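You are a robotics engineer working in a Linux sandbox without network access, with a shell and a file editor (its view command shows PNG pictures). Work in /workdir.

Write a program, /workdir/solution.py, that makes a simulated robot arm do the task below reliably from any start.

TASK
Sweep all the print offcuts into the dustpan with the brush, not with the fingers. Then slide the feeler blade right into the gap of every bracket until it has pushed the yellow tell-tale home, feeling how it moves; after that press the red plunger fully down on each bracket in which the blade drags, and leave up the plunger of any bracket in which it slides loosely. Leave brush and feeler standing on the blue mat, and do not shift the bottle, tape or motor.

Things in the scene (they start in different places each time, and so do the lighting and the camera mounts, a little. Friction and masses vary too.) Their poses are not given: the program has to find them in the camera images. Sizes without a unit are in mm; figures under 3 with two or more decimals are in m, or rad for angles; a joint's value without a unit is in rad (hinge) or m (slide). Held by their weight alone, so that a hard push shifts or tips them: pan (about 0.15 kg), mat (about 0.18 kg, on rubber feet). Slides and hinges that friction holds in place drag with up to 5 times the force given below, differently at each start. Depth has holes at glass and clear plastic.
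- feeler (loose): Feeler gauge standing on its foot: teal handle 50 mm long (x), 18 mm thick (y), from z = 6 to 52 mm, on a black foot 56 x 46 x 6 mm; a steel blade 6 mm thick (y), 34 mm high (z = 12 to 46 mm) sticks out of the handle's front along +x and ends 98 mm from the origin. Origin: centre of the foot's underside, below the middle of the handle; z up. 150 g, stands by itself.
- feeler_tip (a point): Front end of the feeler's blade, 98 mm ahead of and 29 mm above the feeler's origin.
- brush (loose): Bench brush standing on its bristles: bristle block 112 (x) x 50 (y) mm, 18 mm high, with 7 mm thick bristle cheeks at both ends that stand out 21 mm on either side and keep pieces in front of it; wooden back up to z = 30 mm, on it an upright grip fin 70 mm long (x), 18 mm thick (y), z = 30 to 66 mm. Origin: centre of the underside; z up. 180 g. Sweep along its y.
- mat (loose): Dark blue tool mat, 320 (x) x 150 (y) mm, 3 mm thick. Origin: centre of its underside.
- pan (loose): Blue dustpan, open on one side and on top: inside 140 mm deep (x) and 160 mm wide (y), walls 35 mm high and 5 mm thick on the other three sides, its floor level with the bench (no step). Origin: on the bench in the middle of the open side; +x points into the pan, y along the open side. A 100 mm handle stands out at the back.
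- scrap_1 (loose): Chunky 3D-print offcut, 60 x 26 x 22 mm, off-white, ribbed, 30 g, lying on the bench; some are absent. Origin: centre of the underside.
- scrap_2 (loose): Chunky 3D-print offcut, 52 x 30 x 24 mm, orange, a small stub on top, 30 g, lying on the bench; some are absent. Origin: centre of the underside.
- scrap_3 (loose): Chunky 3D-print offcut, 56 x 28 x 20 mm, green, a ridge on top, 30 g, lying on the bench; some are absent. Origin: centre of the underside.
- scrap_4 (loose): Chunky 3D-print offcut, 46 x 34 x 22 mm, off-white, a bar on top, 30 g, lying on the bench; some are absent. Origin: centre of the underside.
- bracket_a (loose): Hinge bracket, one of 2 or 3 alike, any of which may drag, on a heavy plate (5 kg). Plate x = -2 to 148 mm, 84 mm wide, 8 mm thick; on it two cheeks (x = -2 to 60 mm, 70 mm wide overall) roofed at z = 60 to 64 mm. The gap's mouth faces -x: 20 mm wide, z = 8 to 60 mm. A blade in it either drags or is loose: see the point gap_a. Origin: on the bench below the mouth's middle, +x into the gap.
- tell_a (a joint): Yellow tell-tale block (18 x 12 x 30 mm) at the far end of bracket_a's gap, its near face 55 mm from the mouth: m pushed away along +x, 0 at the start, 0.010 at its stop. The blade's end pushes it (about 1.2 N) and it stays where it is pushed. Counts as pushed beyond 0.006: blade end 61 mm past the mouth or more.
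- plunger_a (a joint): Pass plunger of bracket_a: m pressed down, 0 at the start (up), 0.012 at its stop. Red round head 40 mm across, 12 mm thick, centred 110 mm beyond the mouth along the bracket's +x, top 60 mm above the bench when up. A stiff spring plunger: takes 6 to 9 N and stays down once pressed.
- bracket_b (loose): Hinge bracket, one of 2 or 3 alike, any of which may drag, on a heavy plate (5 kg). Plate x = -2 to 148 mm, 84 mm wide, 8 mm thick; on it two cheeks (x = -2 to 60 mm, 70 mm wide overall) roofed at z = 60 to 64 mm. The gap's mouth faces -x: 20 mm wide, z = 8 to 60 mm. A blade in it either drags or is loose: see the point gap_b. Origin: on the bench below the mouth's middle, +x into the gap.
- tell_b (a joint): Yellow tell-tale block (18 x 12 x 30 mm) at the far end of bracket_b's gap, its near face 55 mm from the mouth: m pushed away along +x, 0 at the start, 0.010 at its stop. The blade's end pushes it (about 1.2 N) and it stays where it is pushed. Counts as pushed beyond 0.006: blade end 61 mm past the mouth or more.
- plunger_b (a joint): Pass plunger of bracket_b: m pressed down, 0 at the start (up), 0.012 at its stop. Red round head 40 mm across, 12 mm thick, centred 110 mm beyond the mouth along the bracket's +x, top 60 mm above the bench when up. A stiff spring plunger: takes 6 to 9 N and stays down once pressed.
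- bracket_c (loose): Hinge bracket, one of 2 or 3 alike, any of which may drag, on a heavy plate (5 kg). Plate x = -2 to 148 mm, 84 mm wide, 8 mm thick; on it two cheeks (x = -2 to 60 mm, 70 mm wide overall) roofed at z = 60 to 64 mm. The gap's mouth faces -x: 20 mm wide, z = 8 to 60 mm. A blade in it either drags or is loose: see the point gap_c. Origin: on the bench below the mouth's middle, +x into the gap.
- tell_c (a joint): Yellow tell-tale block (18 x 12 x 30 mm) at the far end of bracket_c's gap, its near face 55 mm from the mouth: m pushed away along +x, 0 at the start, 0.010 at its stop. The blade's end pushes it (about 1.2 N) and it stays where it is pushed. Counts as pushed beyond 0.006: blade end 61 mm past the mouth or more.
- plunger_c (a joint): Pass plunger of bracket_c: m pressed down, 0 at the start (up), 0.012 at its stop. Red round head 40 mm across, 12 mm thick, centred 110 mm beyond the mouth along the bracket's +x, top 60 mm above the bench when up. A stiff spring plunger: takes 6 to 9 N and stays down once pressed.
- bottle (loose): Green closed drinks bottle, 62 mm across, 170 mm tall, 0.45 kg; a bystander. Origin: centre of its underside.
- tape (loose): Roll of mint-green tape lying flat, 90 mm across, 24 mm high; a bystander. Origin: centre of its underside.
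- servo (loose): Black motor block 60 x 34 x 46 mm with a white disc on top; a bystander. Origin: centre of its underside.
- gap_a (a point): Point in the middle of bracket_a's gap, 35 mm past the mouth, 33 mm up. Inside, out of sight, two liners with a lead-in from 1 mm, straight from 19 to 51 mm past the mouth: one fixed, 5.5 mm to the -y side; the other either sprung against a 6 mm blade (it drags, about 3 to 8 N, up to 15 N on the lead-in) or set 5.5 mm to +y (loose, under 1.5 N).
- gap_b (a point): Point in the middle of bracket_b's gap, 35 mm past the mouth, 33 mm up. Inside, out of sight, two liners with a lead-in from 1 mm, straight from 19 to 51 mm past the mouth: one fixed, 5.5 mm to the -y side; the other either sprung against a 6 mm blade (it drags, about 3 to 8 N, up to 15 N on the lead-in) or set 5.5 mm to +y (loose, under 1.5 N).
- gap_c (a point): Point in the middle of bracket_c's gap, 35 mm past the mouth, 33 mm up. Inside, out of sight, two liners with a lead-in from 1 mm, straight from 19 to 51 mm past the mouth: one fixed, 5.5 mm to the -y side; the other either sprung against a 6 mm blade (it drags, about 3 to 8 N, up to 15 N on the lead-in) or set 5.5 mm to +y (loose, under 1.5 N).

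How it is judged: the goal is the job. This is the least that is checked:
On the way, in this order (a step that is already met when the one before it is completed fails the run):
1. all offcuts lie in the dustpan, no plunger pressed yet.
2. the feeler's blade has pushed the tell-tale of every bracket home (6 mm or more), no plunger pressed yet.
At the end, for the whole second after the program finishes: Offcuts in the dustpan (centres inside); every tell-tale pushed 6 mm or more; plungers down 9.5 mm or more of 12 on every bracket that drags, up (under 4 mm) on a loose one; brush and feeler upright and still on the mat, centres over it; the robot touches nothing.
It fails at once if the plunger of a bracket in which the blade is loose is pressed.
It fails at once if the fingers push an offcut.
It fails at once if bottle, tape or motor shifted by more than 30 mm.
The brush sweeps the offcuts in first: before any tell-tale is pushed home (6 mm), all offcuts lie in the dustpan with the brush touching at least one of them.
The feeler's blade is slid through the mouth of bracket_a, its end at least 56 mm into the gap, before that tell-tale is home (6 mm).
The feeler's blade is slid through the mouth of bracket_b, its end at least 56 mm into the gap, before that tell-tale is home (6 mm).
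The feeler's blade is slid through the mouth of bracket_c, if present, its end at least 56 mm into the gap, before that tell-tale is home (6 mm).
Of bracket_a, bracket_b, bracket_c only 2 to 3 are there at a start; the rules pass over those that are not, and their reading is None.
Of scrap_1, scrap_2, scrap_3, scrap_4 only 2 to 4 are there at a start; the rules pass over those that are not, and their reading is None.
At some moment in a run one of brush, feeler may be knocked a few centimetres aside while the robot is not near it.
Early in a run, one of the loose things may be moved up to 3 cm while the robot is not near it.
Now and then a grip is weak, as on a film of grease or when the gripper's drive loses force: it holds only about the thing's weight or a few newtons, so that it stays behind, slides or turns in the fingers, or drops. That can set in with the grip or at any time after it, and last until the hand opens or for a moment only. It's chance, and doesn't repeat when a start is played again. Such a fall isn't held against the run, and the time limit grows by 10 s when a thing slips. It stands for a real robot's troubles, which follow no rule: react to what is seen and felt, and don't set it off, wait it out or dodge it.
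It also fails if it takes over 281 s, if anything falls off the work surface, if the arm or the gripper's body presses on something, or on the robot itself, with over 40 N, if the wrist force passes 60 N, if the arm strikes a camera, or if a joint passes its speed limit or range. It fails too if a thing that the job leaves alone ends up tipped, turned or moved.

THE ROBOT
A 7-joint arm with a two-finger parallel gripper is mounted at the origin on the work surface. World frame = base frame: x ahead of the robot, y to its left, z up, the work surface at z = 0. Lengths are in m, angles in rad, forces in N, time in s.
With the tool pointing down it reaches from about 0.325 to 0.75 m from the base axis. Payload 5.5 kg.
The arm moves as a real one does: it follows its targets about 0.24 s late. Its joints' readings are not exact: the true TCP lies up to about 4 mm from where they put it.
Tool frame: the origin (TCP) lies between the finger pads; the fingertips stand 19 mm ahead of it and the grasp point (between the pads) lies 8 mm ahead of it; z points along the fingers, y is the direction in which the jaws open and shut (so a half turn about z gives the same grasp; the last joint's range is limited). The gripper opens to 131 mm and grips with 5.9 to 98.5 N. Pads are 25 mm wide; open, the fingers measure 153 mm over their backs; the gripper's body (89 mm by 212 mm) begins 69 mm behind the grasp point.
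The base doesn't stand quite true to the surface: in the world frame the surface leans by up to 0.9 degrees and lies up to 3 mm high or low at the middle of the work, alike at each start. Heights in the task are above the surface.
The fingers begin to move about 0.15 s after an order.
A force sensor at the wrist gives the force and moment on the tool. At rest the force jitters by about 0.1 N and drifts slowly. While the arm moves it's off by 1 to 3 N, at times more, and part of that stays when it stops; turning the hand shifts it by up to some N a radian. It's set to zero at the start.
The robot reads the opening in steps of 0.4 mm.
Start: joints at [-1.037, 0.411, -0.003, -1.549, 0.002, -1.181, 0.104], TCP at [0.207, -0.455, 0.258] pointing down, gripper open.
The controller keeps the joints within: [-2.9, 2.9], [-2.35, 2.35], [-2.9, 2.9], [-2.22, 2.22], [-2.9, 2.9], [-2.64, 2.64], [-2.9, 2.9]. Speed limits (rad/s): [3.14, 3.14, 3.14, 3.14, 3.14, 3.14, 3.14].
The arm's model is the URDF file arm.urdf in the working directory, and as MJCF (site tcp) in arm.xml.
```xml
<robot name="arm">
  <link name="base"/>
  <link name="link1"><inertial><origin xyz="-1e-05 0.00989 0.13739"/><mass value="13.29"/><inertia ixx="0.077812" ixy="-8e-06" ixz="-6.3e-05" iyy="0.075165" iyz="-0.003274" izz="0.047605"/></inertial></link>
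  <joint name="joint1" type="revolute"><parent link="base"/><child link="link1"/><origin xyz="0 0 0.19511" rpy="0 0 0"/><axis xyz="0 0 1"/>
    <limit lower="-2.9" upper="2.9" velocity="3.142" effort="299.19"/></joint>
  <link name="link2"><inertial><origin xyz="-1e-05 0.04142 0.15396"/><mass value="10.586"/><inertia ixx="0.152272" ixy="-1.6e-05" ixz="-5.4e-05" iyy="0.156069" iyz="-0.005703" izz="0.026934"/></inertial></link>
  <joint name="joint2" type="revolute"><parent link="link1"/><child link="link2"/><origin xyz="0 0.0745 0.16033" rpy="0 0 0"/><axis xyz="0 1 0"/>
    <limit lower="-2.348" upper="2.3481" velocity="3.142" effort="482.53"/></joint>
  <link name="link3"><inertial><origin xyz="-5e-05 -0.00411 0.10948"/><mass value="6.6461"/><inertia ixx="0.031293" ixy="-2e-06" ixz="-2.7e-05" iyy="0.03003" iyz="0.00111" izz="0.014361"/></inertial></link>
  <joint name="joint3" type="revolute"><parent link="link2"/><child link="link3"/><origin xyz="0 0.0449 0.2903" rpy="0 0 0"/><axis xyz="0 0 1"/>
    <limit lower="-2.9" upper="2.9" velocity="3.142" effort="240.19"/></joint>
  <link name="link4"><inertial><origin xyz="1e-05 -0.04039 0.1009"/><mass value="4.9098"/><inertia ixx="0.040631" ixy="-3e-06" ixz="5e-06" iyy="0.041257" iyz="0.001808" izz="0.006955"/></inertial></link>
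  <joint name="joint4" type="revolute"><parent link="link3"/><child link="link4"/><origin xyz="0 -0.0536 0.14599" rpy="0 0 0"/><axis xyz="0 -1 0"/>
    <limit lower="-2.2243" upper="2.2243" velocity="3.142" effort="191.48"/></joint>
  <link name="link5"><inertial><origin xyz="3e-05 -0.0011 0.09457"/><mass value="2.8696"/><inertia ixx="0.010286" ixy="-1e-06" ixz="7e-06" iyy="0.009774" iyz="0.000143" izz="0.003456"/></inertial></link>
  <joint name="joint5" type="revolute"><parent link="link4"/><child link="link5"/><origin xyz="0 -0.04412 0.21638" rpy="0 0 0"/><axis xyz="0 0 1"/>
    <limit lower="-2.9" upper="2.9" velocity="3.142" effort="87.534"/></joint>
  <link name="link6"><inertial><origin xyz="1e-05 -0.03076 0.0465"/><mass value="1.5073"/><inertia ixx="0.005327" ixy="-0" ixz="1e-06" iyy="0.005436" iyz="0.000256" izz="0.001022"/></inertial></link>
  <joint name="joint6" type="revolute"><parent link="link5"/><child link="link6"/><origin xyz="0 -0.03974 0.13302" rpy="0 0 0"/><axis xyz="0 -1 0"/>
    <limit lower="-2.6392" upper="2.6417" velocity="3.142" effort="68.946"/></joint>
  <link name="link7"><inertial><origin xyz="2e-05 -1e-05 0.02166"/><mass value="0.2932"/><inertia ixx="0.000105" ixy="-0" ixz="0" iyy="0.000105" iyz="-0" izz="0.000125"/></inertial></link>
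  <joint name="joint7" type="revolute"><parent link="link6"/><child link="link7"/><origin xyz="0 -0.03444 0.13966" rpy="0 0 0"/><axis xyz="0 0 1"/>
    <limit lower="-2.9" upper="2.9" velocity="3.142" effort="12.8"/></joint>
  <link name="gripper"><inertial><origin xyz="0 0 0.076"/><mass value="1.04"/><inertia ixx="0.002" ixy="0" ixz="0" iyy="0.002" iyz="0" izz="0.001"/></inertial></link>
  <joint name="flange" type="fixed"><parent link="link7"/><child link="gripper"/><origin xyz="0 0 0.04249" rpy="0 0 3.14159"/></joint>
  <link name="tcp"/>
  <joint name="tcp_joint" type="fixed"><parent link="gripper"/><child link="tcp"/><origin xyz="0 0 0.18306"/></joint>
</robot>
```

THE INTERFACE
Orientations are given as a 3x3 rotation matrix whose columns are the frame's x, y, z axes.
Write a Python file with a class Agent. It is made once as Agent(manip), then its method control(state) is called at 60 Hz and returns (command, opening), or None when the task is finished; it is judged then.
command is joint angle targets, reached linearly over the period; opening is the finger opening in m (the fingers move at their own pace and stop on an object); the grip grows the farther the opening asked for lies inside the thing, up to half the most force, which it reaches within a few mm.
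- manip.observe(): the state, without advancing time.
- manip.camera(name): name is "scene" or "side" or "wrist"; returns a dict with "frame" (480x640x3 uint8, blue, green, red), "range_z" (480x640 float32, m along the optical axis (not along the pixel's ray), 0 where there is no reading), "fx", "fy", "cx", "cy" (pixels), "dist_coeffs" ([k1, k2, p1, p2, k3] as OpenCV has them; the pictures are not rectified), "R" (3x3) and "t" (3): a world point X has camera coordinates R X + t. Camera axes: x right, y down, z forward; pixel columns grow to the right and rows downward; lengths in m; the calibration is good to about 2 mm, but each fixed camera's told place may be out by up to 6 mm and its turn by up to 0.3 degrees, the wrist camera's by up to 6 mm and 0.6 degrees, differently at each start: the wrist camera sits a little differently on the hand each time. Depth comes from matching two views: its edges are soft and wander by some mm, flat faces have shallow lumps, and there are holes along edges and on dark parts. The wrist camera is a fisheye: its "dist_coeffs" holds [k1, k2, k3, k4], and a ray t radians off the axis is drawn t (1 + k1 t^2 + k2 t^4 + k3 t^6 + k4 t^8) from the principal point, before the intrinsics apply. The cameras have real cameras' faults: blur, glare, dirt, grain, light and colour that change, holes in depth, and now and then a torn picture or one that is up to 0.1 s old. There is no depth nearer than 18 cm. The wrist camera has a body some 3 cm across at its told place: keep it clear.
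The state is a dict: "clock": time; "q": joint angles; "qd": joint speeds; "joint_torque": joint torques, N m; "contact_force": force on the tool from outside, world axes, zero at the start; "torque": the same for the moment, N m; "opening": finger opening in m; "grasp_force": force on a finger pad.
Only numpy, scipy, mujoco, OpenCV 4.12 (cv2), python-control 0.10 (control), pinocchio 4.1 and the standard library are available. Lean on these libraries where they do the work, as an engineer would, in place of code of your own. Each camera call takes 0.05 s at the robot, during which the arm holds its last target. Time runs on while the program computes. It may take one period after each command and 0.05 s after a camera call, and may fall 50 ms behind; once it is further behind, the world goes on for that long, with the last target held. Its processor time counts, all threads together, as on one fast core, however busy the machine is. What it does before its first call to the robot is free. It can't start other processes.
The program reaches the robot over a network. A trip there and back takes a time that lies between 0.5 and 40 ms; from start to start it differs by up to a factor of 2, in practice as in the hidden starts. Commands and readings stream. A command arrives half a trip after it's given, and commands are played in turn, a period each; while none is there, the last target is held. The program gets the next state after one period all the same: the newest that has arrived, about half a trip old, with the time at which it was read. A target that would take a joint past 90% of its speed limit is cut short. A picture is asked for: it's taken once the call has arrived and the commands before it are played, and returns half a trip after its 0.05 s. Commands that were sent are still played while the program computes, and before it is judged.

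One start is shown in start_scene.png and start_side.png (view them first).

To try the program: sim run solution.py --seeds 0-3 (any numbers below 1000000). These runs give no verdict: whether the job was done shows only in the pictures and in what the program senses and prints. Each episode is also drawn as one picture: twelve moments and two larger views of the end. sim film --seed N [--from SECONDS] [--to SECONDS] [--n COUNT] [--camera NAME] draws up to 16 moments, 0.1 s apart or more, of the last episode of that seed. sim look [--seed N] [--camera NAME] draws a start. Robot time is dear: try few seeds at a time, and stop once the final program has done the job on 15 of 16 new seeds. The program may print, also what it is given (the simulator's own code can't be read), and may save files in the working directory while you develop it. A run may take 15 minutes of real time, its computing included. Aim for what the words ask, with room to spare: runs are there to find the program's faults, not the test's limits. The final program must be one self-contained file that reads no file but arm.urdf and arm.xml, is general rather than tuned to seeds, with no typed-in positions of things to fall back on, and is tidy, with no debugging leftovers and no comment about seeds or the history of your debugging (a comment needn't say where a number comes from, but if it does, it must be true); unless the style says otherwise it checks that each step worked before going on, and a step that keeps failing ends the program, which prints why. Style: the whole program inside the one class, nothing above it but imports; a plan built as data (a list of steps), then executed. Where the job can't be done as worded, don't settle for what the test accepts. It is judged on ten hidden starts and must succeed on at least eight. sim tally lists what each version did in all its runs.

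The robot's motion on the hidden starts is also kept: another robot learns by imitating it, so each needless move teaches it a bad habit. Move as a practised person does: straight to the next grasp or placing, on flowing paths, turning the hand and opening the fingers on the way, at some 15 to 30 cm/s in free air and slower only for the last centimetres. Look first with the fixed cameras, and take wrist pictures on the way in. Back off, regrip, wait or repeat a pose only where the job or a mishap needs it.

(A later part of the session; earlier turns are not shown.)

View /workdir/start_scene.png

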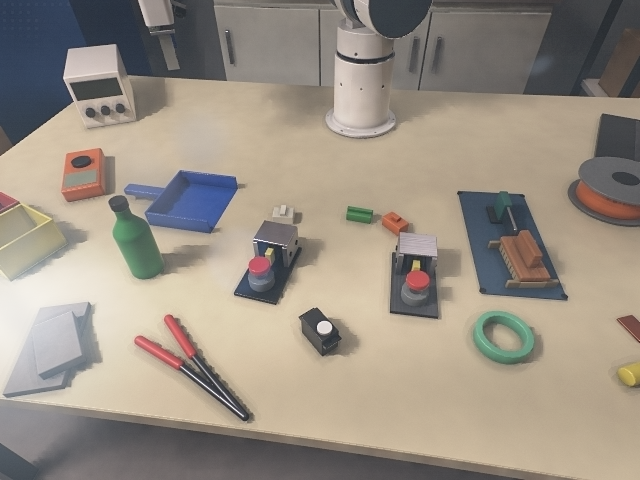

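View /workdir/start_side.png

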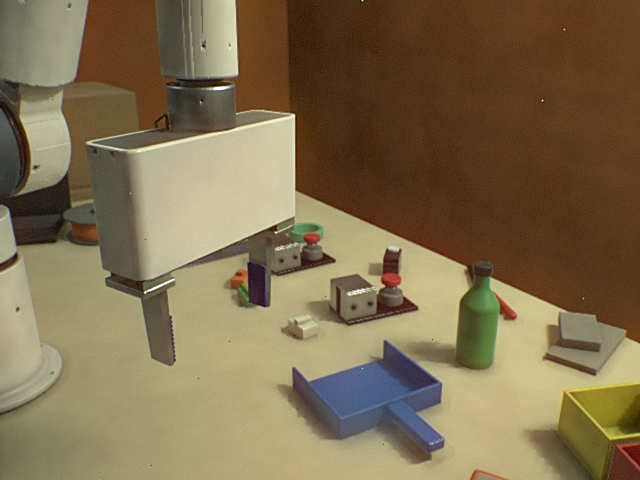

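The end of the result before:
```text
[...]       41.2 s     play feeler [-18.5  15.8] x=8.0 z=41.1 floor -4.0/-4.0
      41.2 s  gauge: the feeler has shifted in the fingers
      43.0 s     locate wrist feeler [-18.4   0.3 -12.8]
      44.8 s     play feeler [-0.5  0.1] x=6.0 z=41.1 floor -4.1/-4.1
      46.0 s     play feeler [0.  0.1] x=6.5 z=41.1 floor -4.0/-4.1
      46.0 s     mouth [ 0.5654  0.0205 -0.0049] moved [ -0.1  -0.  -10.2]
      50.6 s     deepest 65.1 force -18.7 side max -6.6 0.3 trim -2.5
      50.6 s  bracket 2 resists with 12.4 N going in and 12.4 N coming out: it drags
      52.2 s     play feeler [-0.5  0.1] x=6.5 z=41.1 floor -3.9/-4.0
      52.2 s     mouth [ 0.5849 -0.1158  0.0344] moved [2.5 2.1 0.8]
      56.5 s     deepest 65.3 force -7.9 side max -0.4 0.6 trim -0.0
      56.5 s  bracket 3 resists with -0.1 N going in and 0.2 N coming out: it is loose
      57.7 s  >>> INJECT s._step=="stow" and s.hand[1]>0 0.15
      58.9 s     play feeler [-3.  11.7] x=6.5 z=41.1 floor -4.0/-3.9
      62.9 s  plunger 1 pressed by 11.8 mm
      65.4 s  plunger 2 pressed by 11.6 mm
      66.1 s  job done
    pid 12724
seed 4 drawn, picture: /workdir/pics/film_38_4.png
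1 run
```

```bash
cd /workdir && wc solution.py && sed -n 1,480p solution.py
```

```bash
cd /workdir && sed -n '481,$p' solution.py
```

View /workdir/pics/film_38_4.png

```text
 1126  6934 61964 solution.py
from collections import deque
from types import SimpleNamespace

import cv2
import mujoco
import numpy as np
from scipy.spatial.transform import Rotation


class Agent:
    """Sweeps the offcuts into the pan, gauges every bracket and presses those that drag.

    Poses are in the bench frame, the world frame levelled to the bench: (x, y, yaw) for a thing,
    (x, y, z, yaw) for the hand. Steps are generators that yield once a control period.
    """

    class Mishap(Exception):
        """A step did not work out and has to be tried again."""

    class Slip(Mishap):
        """The tool is no longer held as it was gripped."""

    PERIOD = 1 / 60
    TRIES, STROKES = 5, 7
    FAST, CARRY, NEAR, SWEEP, SLIDE, CREEP = 0.27, 0.22, 0.10, 0.12, 0.04, 0.015  # m/s
    BUMP = (18.0, 11.0)  # N sideways and upright: more than a step expects unless it says so
    IN_GAP = (38.0, 24.0)
    OPEN, AJAR, SHUT = 0.060, 0.038, 0.008
    FINGERTIP = 0.019
    MAT_TOP = 0.003
    FEELER_LIFT = 0.008
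    BRUSH_LIFT = 0.009  # any lower, and the wooden back can clamp an offcut to the bench
    BRUSH_FACE, BLADE_END = 0.025, 0.098
    PAN_DEPTH, PAN_PLAY = 0.140, 0.016
    GATE, STROKE_END = -0.065, -0.017  # the brush's x in the pan's frame: squared up, and at the end
    PLUNGER = (0.110, 0.0)
    CELL, MATCH_CELL, MATCH_TURN = 0.002, 0.004, np.pi / 45
    WORKSPACE = np.array([0.52, 0.0]), (0.26, 0.50)  # centre and half size of the area searched

    # grip: the TCP's (x, z) in the tool's frame. rest: its place on the mat, in the mat's frame.
    # nose: (x, z) of its front end. ledge: (x0, x1, y0, y1, z) of a face seen beside the fingers.
    TOOLS = {
        "brush": SimpleNamespace(grip=(0.0, 0.058), rest=(0.090, 0.0), nose=(0.056, 0.030),
                                 ledge=(0.030, 0.050, 0.015, 0.021, 0.030), other="feeler"),
        "feeler": SimpleNamespace(grip=(0.006, 0.041), rest=(-0.095, 0.0), nose=(0.098, 0.046),
                                  ledge=(0.021, 0.026, 0.015, 0.020, 0.006), other="brush"),
    }
    # Flat tops by which a thing is recognised, in its own frame: (height, x0, x1, y0, y1, is round).
    TOPS = {
        "bracket": [(0.064, -0.002, 0.060, -0.035, 0.035, False), (0.060, 0.090, 0.130, -0.020, 0.020, True)],
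        "brush": [(0.066, -0.035, 0.035, -0.009, 0.009, False), (0.030, -0.056, 0.056, -0.025, 0.025, False)],
        "feeler": [(0.052, -0.025, 0.025, -0.009, 0.009, False), (0.046, 0.025, 0.098, -0.003, 0.003, False)],
        "pan": [(0.035, 0.0, 0.145, 0.080, 0.085, False), (0.035, 0.0, 0.145, -0.085, -0.080, False),
                (0.035, 0.140, 0.145, -0.080, 0.080, False)],
        "mat": [(0.003, -0.160, 0.160, -0.075, 0.075, False)],
    }
    # How well these tops have to match in the scene camera's view.
    LEAST_SCORE = {"bracket": 0.54, "brush": 0.58, "feeler": 0.62, "pan": 0.45, "mat": 0.45}
    # Further parts, which only count as obstacles.
    PARTS = {
        "bracket": [(0.008, -0.002, 0.148, -0.042, 0.042, False), (0.050, 0.060, 0.136, -0.026, 0.026, False)],
        "brush": [(0.018, 0.049, 0.056, -0.046, 0.046, False), (0.018, -0.056, -0.049, -0.046, 0.046, False)],
        "feeler": [(0.006, -0.028, 0.028, -0.023, 0.023, False)],
        "pan": [(0.035, 0.145, 0.245, -0.015, 0.015, False)],
    }

    def __init__(self, manip):
        cv2.setNumThreads(1)
        self.manip = manip
        self.model = mujoco.MjModel.from_xml_path("arm.xml")
        self.data = mujoco.MjData(self.model)
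        self.lenses = {}
        self.stencils = {kind: self.make_stencils(tops) for kind, tops in self.TOPS.items()}
        self.rims = {kind: self.outline(self.TOPS[kind] + parts, 0.005)[:, :2] for kind, parts in self.PARTS.items()}
        self.bench, self.floor = np.eye(3), 0.0
        self.shifts = {"scene": np.zeros(3), "side": np.zeros(3)}
        self.mount = None
        self.things, self.brackets, self.drags = {}, [], {}
        self.clutter, self.views = np.zeros((0, 3)), []
        self.held, self.opening = None, 0.131
        self.state = self.hand = self.target = self.command = self.joints = None
        self.trim = np.zeros(4)
        self.smoothers = [deque(maxlen=16), deque(maxlen=7)]
        self.forces, self.tare = deque(maxlen=12), np.zeros(3)
        self.force_limits, self.needs_grip = self.BUMP, True
        self.runner = self.execute()

    # ------------------------------------------------------------------------------------ plan

    def make_plan(self):
        """The job as a list of (action, its arguments, the tool that it needs in hand)."""
        brackets = range(len(self.brackets))
        return [("sweep", (), "brush"),
                ("stow", (), "brush"),
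                ("confirm_swept", (), None),
                *[("gauge", (i,), "feeler") for i in brackets],
                ("stow", (), "feeler"),
                *[("press", (i,), None) for i in brackets],
                ("inspect", (), None)]

    def execute(self):
        self.joints = np.array(self.state["q"])
        self.restart(self.hand)
        if not (yield from self.attempt("survey", (), None)):
            return
        for step in self.make_plan():
            if not (yield from self.attempt(*step)):
                return
        self.say("job done")

    def attempt(self, action, arguments, tool):
        """Runs one step until it works, tidying up after each mishap. False if it never does."""
        mishap = None
        for _ in range(self.TRIES):
            try:
                if mishap:
                    yield from self.recover(mishap)
                self.force_limits, self.needs_grip = np.add(self.BUMP, np.linalg.norm(self.force(2))), True
                if tool and not self.held:
                    yield from self.take(tool)
                yield from getattr(self, action)(*arguments)
                return True
            except self.Mishap as error:
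                mishap = error
                self.say(f"{action}: {mishap}")
        self.say(f"giving up, '{action}' failed {self.TRIES} times, lastly because {mishap}")
        return False

    def control(self, state):
        self.state = state
        self.hand = self.measure_hand()
        self.forces.append(self.bench.T @ state["contact_force"])
        if self.hand[2] > 0.10:
            self.tare += 0.02 * self.force(1)
        try:
            next(self.runner)
        except StopIteration:
            return None
        pose = self.target + [0, 0, self.floor, 0]
        for smoother in self.smoothers:
            smoother.append(pose)
            pose = np.mean(smoother, axis=0)
        self.command = pose + self.trim - [0, 0, self.floor, 0]
        return self.solve(pose + self.trim), self.opening

    def say(self, text):
        print(f"{self.state['clock']:6.1f} s  {text}")

    # ----------------------------------------------------------------------------------- steps

    def survey(self):
        """Levels the bench frame, ties the three cameras to the hand and finds everything."""
        yield
        shots = {name: self.manip.camera(name) for name in ("scene", "side", "wrist")}
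        self.things, self.bench = {}, np.eye(3)
        self.shifts = {name: np.zeros(3) for name in self.shifts}
        slope = np.mean([self.view(name, shots[name]).slope for name in self.shifts], axis=0)
        self.bench = Rotation.from_rotvec([slope[1], -slope[0], 0]).as_matrix()
        self.calibrate_wrist(shots["wrist"])
        scene, side, wrist = (self.view(name, shot) for name, shot in shots.items())
        self.floor = wrist.floor
        self.restart(self.measure_hand())

        pan = self.match(scene, "pan", *self.WORKSPACE, -np.pi / 2, 0.5)
        if not pan:
            raise self.Mishap("the pan is not to be seen")
        close = self.locate(wrist, "pan", pan[0], least=0.25)
        for view in (scene, side):
            far = self.locate(view, "pan", pan[0], least=0.3)
            if close is not None and far is not None:
                self.shifts[view.name][:2] = close[:2] - far[:2]
                view.eye += self.shifts[view.name]
        self.things["pan"] = pan[0] if close is None else close

        for tool in self.TOOLS:
            found = self.match(scene, tool, *self.WORKSPACE, 0.0, 0.5, self.MAT_TOP)
            if not found:
                raise self.Mishap(f"the {tool} is not to be seen")
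            self.things[tool] = found[0]
        between = (self.things["brush"] + self.things["feeler"]) / 2
        self.things["mat"] = self.locate(scene, "mat", between * [1, 1, 0], least=0.2)
        self.brackets = sorted(self.match(scene, "bracket", *self.WORKSPACE, 0.0, 0.5),
                               key=lambda pose: np.linalg.norm(pose[:2] - between[:2]))
        if self.things["mat"] is None or len(self.brackets) < 2:
            raise self.Mishap("the mat or the brackets are not to be seen")
        self.clutter = self.find_clutter(scene)
        self.say(f"found {len(self.brackets)} brackets")

    def sight(self, tool):
        """Flies to just above a tool and has a close look at it on the way down."""
        for _ in range(2):
            guess = self.things[tool]
            self.opening = self.OPEN if self.base_under(guess) else self.AJAR
            above = self.at_height(self.grip_pose(tool), 0.14)
            rise = [self.at_height(self.target, 0.135)] if self.target[2] < 0.11 else []
            yield from self.glide(rise + [above], self.FAST, 0.05)
            yield from self.glide([self.at_height(above, 0.112)], 0.06)
            yield from self.until(lambda: np.linalg.norm((self.hand - above)[:2]) < 0.005)
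            seen = self.locate(self.look("wrist"), tool, guess, least=0.3)
            if seen is None:
                self.search(tool)
                raise self.Mishap(f"the {tool} is not where it was")
            self.things[tool] = seen
            if np.linalg.norm(seen[:2] - guess[:2]) < 0.03:
                return

    def take(self, tool):
        yield from self.sight(tool)
        grip = self.grip_pose(tool)
        if np.linalg.norm((grip - self.target)[:2]) > 0.012:
            yield from self.glide([self.at_height(grip, 0.105)], self.NEAR)
        yield from self.glide([self.at_height(grip, 0.095), grip], self.NEAR)
        yield from self.until(lambda: np.linalg.norm((self.hand - grip)[:3]) < 0.005)
        yield from self.grip(tool)

    def grip(self, tool):
        """Shuts the fingers, checks the grip and measures how the tool sits in them."""
        for _ in range(3):
            self.opening = self.SHUT
            yield from self.tick()
            self.views = [self.look(name) for name in (("scene", "side") if tool == "brush" else ("scene",))]
            self.refresh(self.views[0], "pan", "bracket")
            self.refresh(self.views[-1], self.TOOLS[tool].other)
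            yield from self.until(lambda: self.state["grasp_force"] > 30 or self.state["opening"] < 0.012, 0.5)
            view = self.look("wrist")
            yield from self.tick()
            if not 0.015 < self.state["opening"] < 0.022:
                self.opening = self.AJAR
                raise self.Mishap(f"the fingers missed the {tool}")
            if self.state["grasp_force"] > 30:
                break
            self.say(f"the grip on the {tool} is weak, gripping again")
            self.opening = self.AJAR
            yield from self.until(lambda: self.state["opening"] > 0.025)
        else:
            raise self.Mishap(f"the fingers get no firm grip on the {tool}")
        self.target[2] += self.floor - view.floor
        self.floor = view.floor
        self.held = SimpleNamespace(name=tool, x=self.TOOLS[tool].grip[0],
                                    z=view.hand[2] - self.base_under(self.things[tool]))
        slide, sag = np.nan_to_num(self.play_in_hand(view))
        self.held.x -= slide
        self.held.z += sag * (abs(sag) > 0.003)
        self.force_limits = (22.0, 28.0)  # the shut fingers press the tool on the ground until it lifts

    def sweep(self):
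        """Strokes offcuts into the pan until none is seen outside it."""
        for count in range(self.STROKES):
            if not self.views:
                self.views = [self.look(name) for name in ("scene", "side", "wrist")]
                self.refresh(self.views[0], "pan", "mat", "feeler")
            strays, inside = self.find_offcuts(self.views)
            self.views = []
            if not strays:
                if not len(inside):
                    raise self.Mishap("no offcuts are to be seen")
                return
            stroke = (count == 0 and self.plan_onward(strays) or self.plan_stroke(strays, inside)
                      or self.plan_nudge(strays, inside))
            if not stroke:
                raise self.Mishap("the brush cannot get behind an offcut")
            yield from self.run_stroke(stroke)
        raise self.Mishap("offcuts are still outside the pan")

    def run_stroke(self, stroke):
        """Lands the brush and draws it along a stroke, giving way upwards if it rubs."""
        def brush_at(local):
            pan = self.things["pan"]
            yaw = (pan[2] + local[2] + np.pi) % np.pi - np.pi / 2
            return self.hand_for([*self.to_bench(pan, local[:2]), yaw], self.BRUSH_LIFT)

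        def give_way():
            self.trim[2] += np.clip(0.0004 * (self.force(3)[2] - 2.5), 0, 0.006) * self.PERIOD

        start, *rest = stroke.path
        landing = brush_at(start)
        if stroke.run_up is None:
            yield from self.glide([self.at_height(self.target, landing[2])], self.SLIDE)
            yield from self.until(lambda: self.base_height() > 0.002, 0.3)
        else:
            yield from self.glide(self.brush_route(landing), self.CARRY, 0.045)
            self.force_limits = self.BUMP
            self.check_hold(self.look("wrist"))
            yield from self.glide([landing], self.NEAR)
            if stroke.run_up < 0.04:
                yield from self.until(lambda: self.hand[2] < landing[2] + 0.012)
        self.force_limits = (18.0, 16.0)
        if len(rest) == 2 and start[0] < -0.17:
            gate, end = rest
            outlook = start + (gate - start) * (-0.105 - start[0]) / (gate[0] - start[0])
            yield from self.glide([brush_at(outlook)], self.SWEEP, watch=give_way)
            rest = self.aim_heap(self.look("side"), gate, end)
        yield from self.glide([brush_at(pose) for pose in rest], 0.07, watch=give_way)
        yield from self.until(lambda: give_way() or np.linalg.norm((self.hand - self.target)[:2]) < 0.003)
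        self.absorb_trim()

    def confirm_swept(self):
        """Checks the lane once more, now that the brush hides nothing, and sweeps up what is left."""
        strays, _ = self.find_offcuts(self.views or [self.look("scene"), self.look("side")])
        self.views = []
        if strays:
            yield from self.take("brush")
            yield from self.sweep()
            yield from self.stow()
            raise self.Mishap("an offcut had been left outside the pan")
        self.say("the offcuts are in the pan")

    def brush_route(self, goal):
        """Waypoints that lift the brush over whatever is in the way, to end just above a hand pose."""
        route = [self.target, goal]
        # Passing between feeler and brackets lets a dropped brush land on the bare bench.
        passage = np.r_[self.to_bench(self.things["feeler"], [0.06, 0]) - (0, 0.075), 0, 0]
        if (self.target[1] > passage[1]) != (goal[1] > passage[1]):
            route.insert(1, passage)
        tall, way = self.obstacles("pan", "brush"), []
        for index, pose in enumerate(route):
            is_tight = 0 < index < len(route) - 1 or self.clearance("brush", pose[[0, 1, 3]], tall) < 0.03
            way.append(self.at_height(pose, self.held.z + (0.088 if is_tight else 0.055)))
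        return way + [self.at_height(goal, goal[2] + 0.032)]

    def feeler_route(self, goal):
        """Waypoints that back the blade clear of everything and take it across, low, towards a pose."""
        start = self.tool_pose(self.target)
        low, high = sorted((start[1], goal[1]))
        others = self.obstacles("pan", "feeler")
        others = others[(others[:, 1] > low - 0.045) & (others[:, 1] < high + 0.045)]
        clear_x = others[:, 0].min(initial=1.0) - self.BLADE_END - 0.026
        way = []
        for pose in (start, np.asarray(goal)):
            back = np.clip(pose[0] - clear_x, 0, 0.12)
            way.append(self.hand_for([*self.to_bench(pose, [-back, 0]), pose[2]], self.FEELER_LIFT + 2 * self.base_under(pose)))
        return way

    def gauge(self, index):
        """Slides the blade into a bracket up to the tell-tale's stop and out again, feeling the drag."""
        def blade_at(depth):
            pose = self.brackets[index]
            return [*self.to_bench(pose, [depth - self.BLADE_END, 0]), pose[2]]

        def hand_at(depth):
            return self.hand_for(blade_at(depth), self.FEELER_LIFT)

        yield from self.free_blade()
        yield from self.glide(self.feeler_route(blade_at(-0.034)), self.CARRY, 0.03)
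        yield from self.glide([hand_at(-0.014)], 0.06)
        yield from self.until(lambda: np.linalg.norm((self.hand - self.target)[:2]) < 0.004)
        view = self.look("wrist")
        self.check_hold(view)
        self.brackets[index] = self.find_mouth(view, self.brackets[index])
        self.floor = view.floor

        axes = Rotation.from_euler("z", self.brackets[index][2]).as_matrix()
        felt = {"free": [], "in": [], "out": []}
        self.tare += self.force(6)
        self.force_limits = self.IN_GAP

        def feel(phase):
            """Notes (depth, force along, across and up), and gives way to a sideways push."""
            push, depth = self.force(3) @ axes, self.blade_depth(self.brackets[index])
            if phase == "in" and depth < -0.003:
                phase = "free"
            felt[phase].append([depth, *push])
            give = np.clip(0.001 * (push[1] - np.clip(push[1], -0.7, 0.7)), -0.008, 0.008)
            self.trim[:3] += axes[:, 1] * give * self.PERIOD
            return depth, -push[0]

        def meets_stop():
            depth, resistance = feel("in")
            pushing = [-along for at, along, _, _ in felt["in"] if depth - 0.004 < at < depth - 0.0015]
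            return resistance > (24 if depth < 0.05 else 32) or (depth > 0.0615 and resistance > max(pushing, default=20) + 2.5)

        stopped = yield from self.glide([hand_at(-0.006), hand_at(0.060)], self.SLIDE, 0.005, meets_stop)
        if not stopped:
            stopped = yield from self.glide([hand_at(0.088)], self.CREEP, watch=meets_stop)
        deepest = self.blade_depth(self.brackets[index])
        self.restart(hand_at(deepest - 0.002), self.trim)
        yield from self.glide([hand_at(-0.016)], 0.06, watch=lambda: not feel("out"))
        yield from self.until(lambda: feel("out")[0] < 0.015)
        self.absorb_trim()
        if not stopped:
            raise self.Slip("the blade met no stop")
        if not 0.061 < deepest < 0.071:
            raise self.Mishap(f"the blade stopped {deepest * 1000:.0f} mm into the gap")
        self.drags[index] = self.judge(index, felt)

    def judge(self, index, felt):
        """Whether the blade dragged, from the forces along the liners' straight on both ways."""
        rest = np.median(felt["free"], axis=0)[1:] if felt["free"] else np.zeros(3)
        drags = []
        for phase, sign, low, high in (("in", -1, 0.030, 0.051), ("out", 1, 0.024, 0.048)):
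            samples = np.array(felt[phase])
            push = samples[(samples[:, 0] > low) & (samples[:, 0] < high), 1:] - rest
            # Rubbing on one liner or on the floor is no drag: keep the moments with least side load.
            load = np.linalg.norm(push[:, 1:], axis=1)
            calm = load <= max(1.5, np.percentile(load, 30))
            drags.append(np.median(sign * push[calm, 0] - 0.5 * np.maximum(load[calm] - 1.5, 0)))
        words = f"bracket {index + 1} resists with {drags[0]:.1f} N going in and {drags[1]:.1f} N coming out"
        mean = np.mean(drags)
        if not (mean > 2.2 and min(drags) > 1.2 or mean < 1.6 and max(drags) < 2.5):
            raise self.Mishap(f"{words}, which is neither drag nor play")
        self.say(f"{words}: {'it drags' if mean > 2.2 else 'it is loose'}")
        return mean > 2.2

    def free_blade(self):
        """Lifts a standing feeler, and draws its blade straight back if a mishap left it in a bracket."""
        lift = self.FEELER_LIFT + 2 * self.base_under(self.target)
        if self.base_height() < lift - 0.004:
            yield from self.glide([self.at_height(self.target, self.held.z + lift)], self.SLIDE)
            yield from self.until(lambda: self.base_height() > self.base_under(self.target) + 0.0005, 0.15)
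        for pose in self.brackets:
            depth, across = self.to_local(pose, self.to_bench(self.tool_pose(self.target), [self.BLADE_END, 0]))
            if depth > -0.005 and abs(across) < 0.05:
                self.force_limits = self.IN_GAP
                yield from self.glide([self.target - np.r_[self.turn(pose[2])[:, 0] * (depth + 0.02), 0, 0]], 0.06)
                yield from self.until(lambda: self.blade_depth(pose) < 0.01)
        self.force_limits = self.BUMP

    def stow(self):
        """Stands the tool in hand on a free part of the mat."""
        tool, spot, checked = self.held.name, None, False
        self.needs_grip = tool == "feeler"

        def spot_has_changed():
            nonlocal checked
            if checked or abs(self.hand[1] - spot[1]) > 0.21:
                return False
            checked = True
            self.refresh(self.look("scene"), "mat", self.TOOLS[tool].other)
            return np.linalg.norm(self.free_spot(tool) - spot) > 0.005

        if tool == "feeler":
            yield from self.free_blade()
        for _ in range(2):
            spot = self.free_spot(tool)
            down = self.hand_for(spot, self.MAT_TOP)
            if tool == "brush":
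                way = self.brush_route(down)
            else:
                way = self.feeler_route(spot) + [self.at_height(down, down[2] + self.FEELER_LIFT + self.MAT_TOP)]
            if not (yield from self.glide(way, self.CARRY, 0.04, spot_has_changed)):
                break
        self.needs_grip = False
        if self.sits_true(self.look("wrist")):
            yield from self.glide([self.at_height(down, down[2] + 0.009)], 0.07)
        yield from self.set_down(down[2])

    def set_down(self, z):
        """Lowers the tool until it stands, or the hand is at height z, and lets go."""
        self.force_limits, self.needs_grip = (35.0, 45.0), False

        def stands():
            return self.force(2)[2] > 5

        if not (yield from self.glide([self.at_height(self.target, z)], 0.025, watch=stands)):
            yield from self.until(lambda: stands() or self.hand[2] < z + 0.0015)
        if stands():
            self.restart(self.hand + [0, 0, 0.001, 0])
        tool, self.opening = self.held.name, self.AJAR
        self.things[tool], self.held = self.tool_pose(self.hand), None
        yield from self.tick()
        if tool == "brush":
            self.views = [self.look("scene"), self.look("side")]
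        yield from self.until(lambda: self.state["opening"] > 0.0185)

    def press(self, index):
        """Presses a dragging bracket's plunger to its stop with the shut fingertips."""
        if not self.drags[index]:
            return
        pose = self.brackets[index]
        head = np.r_[self.to_bench(pose, self.PLUNGER), 0.060 + self.FINGERTIP, pose[2] / 2]
        height = head[2] + (0.022 if self.opening == 0 else 0.036)

        def shut_when_clear():
            if self.hand[2] > 0.085:
                self.opening = 0.0

        way = [self.at_height(self.target, height), self.at_height(head, height), head + [0, 0, 0.016, 0]]
        yield from self.glide(way, self.FAST, 0.03, shut_when_clear)
        self.opening = 0.0
        yield from self.glide([head + [0, 0, 0.002, 0]], self.SLIDE)
```

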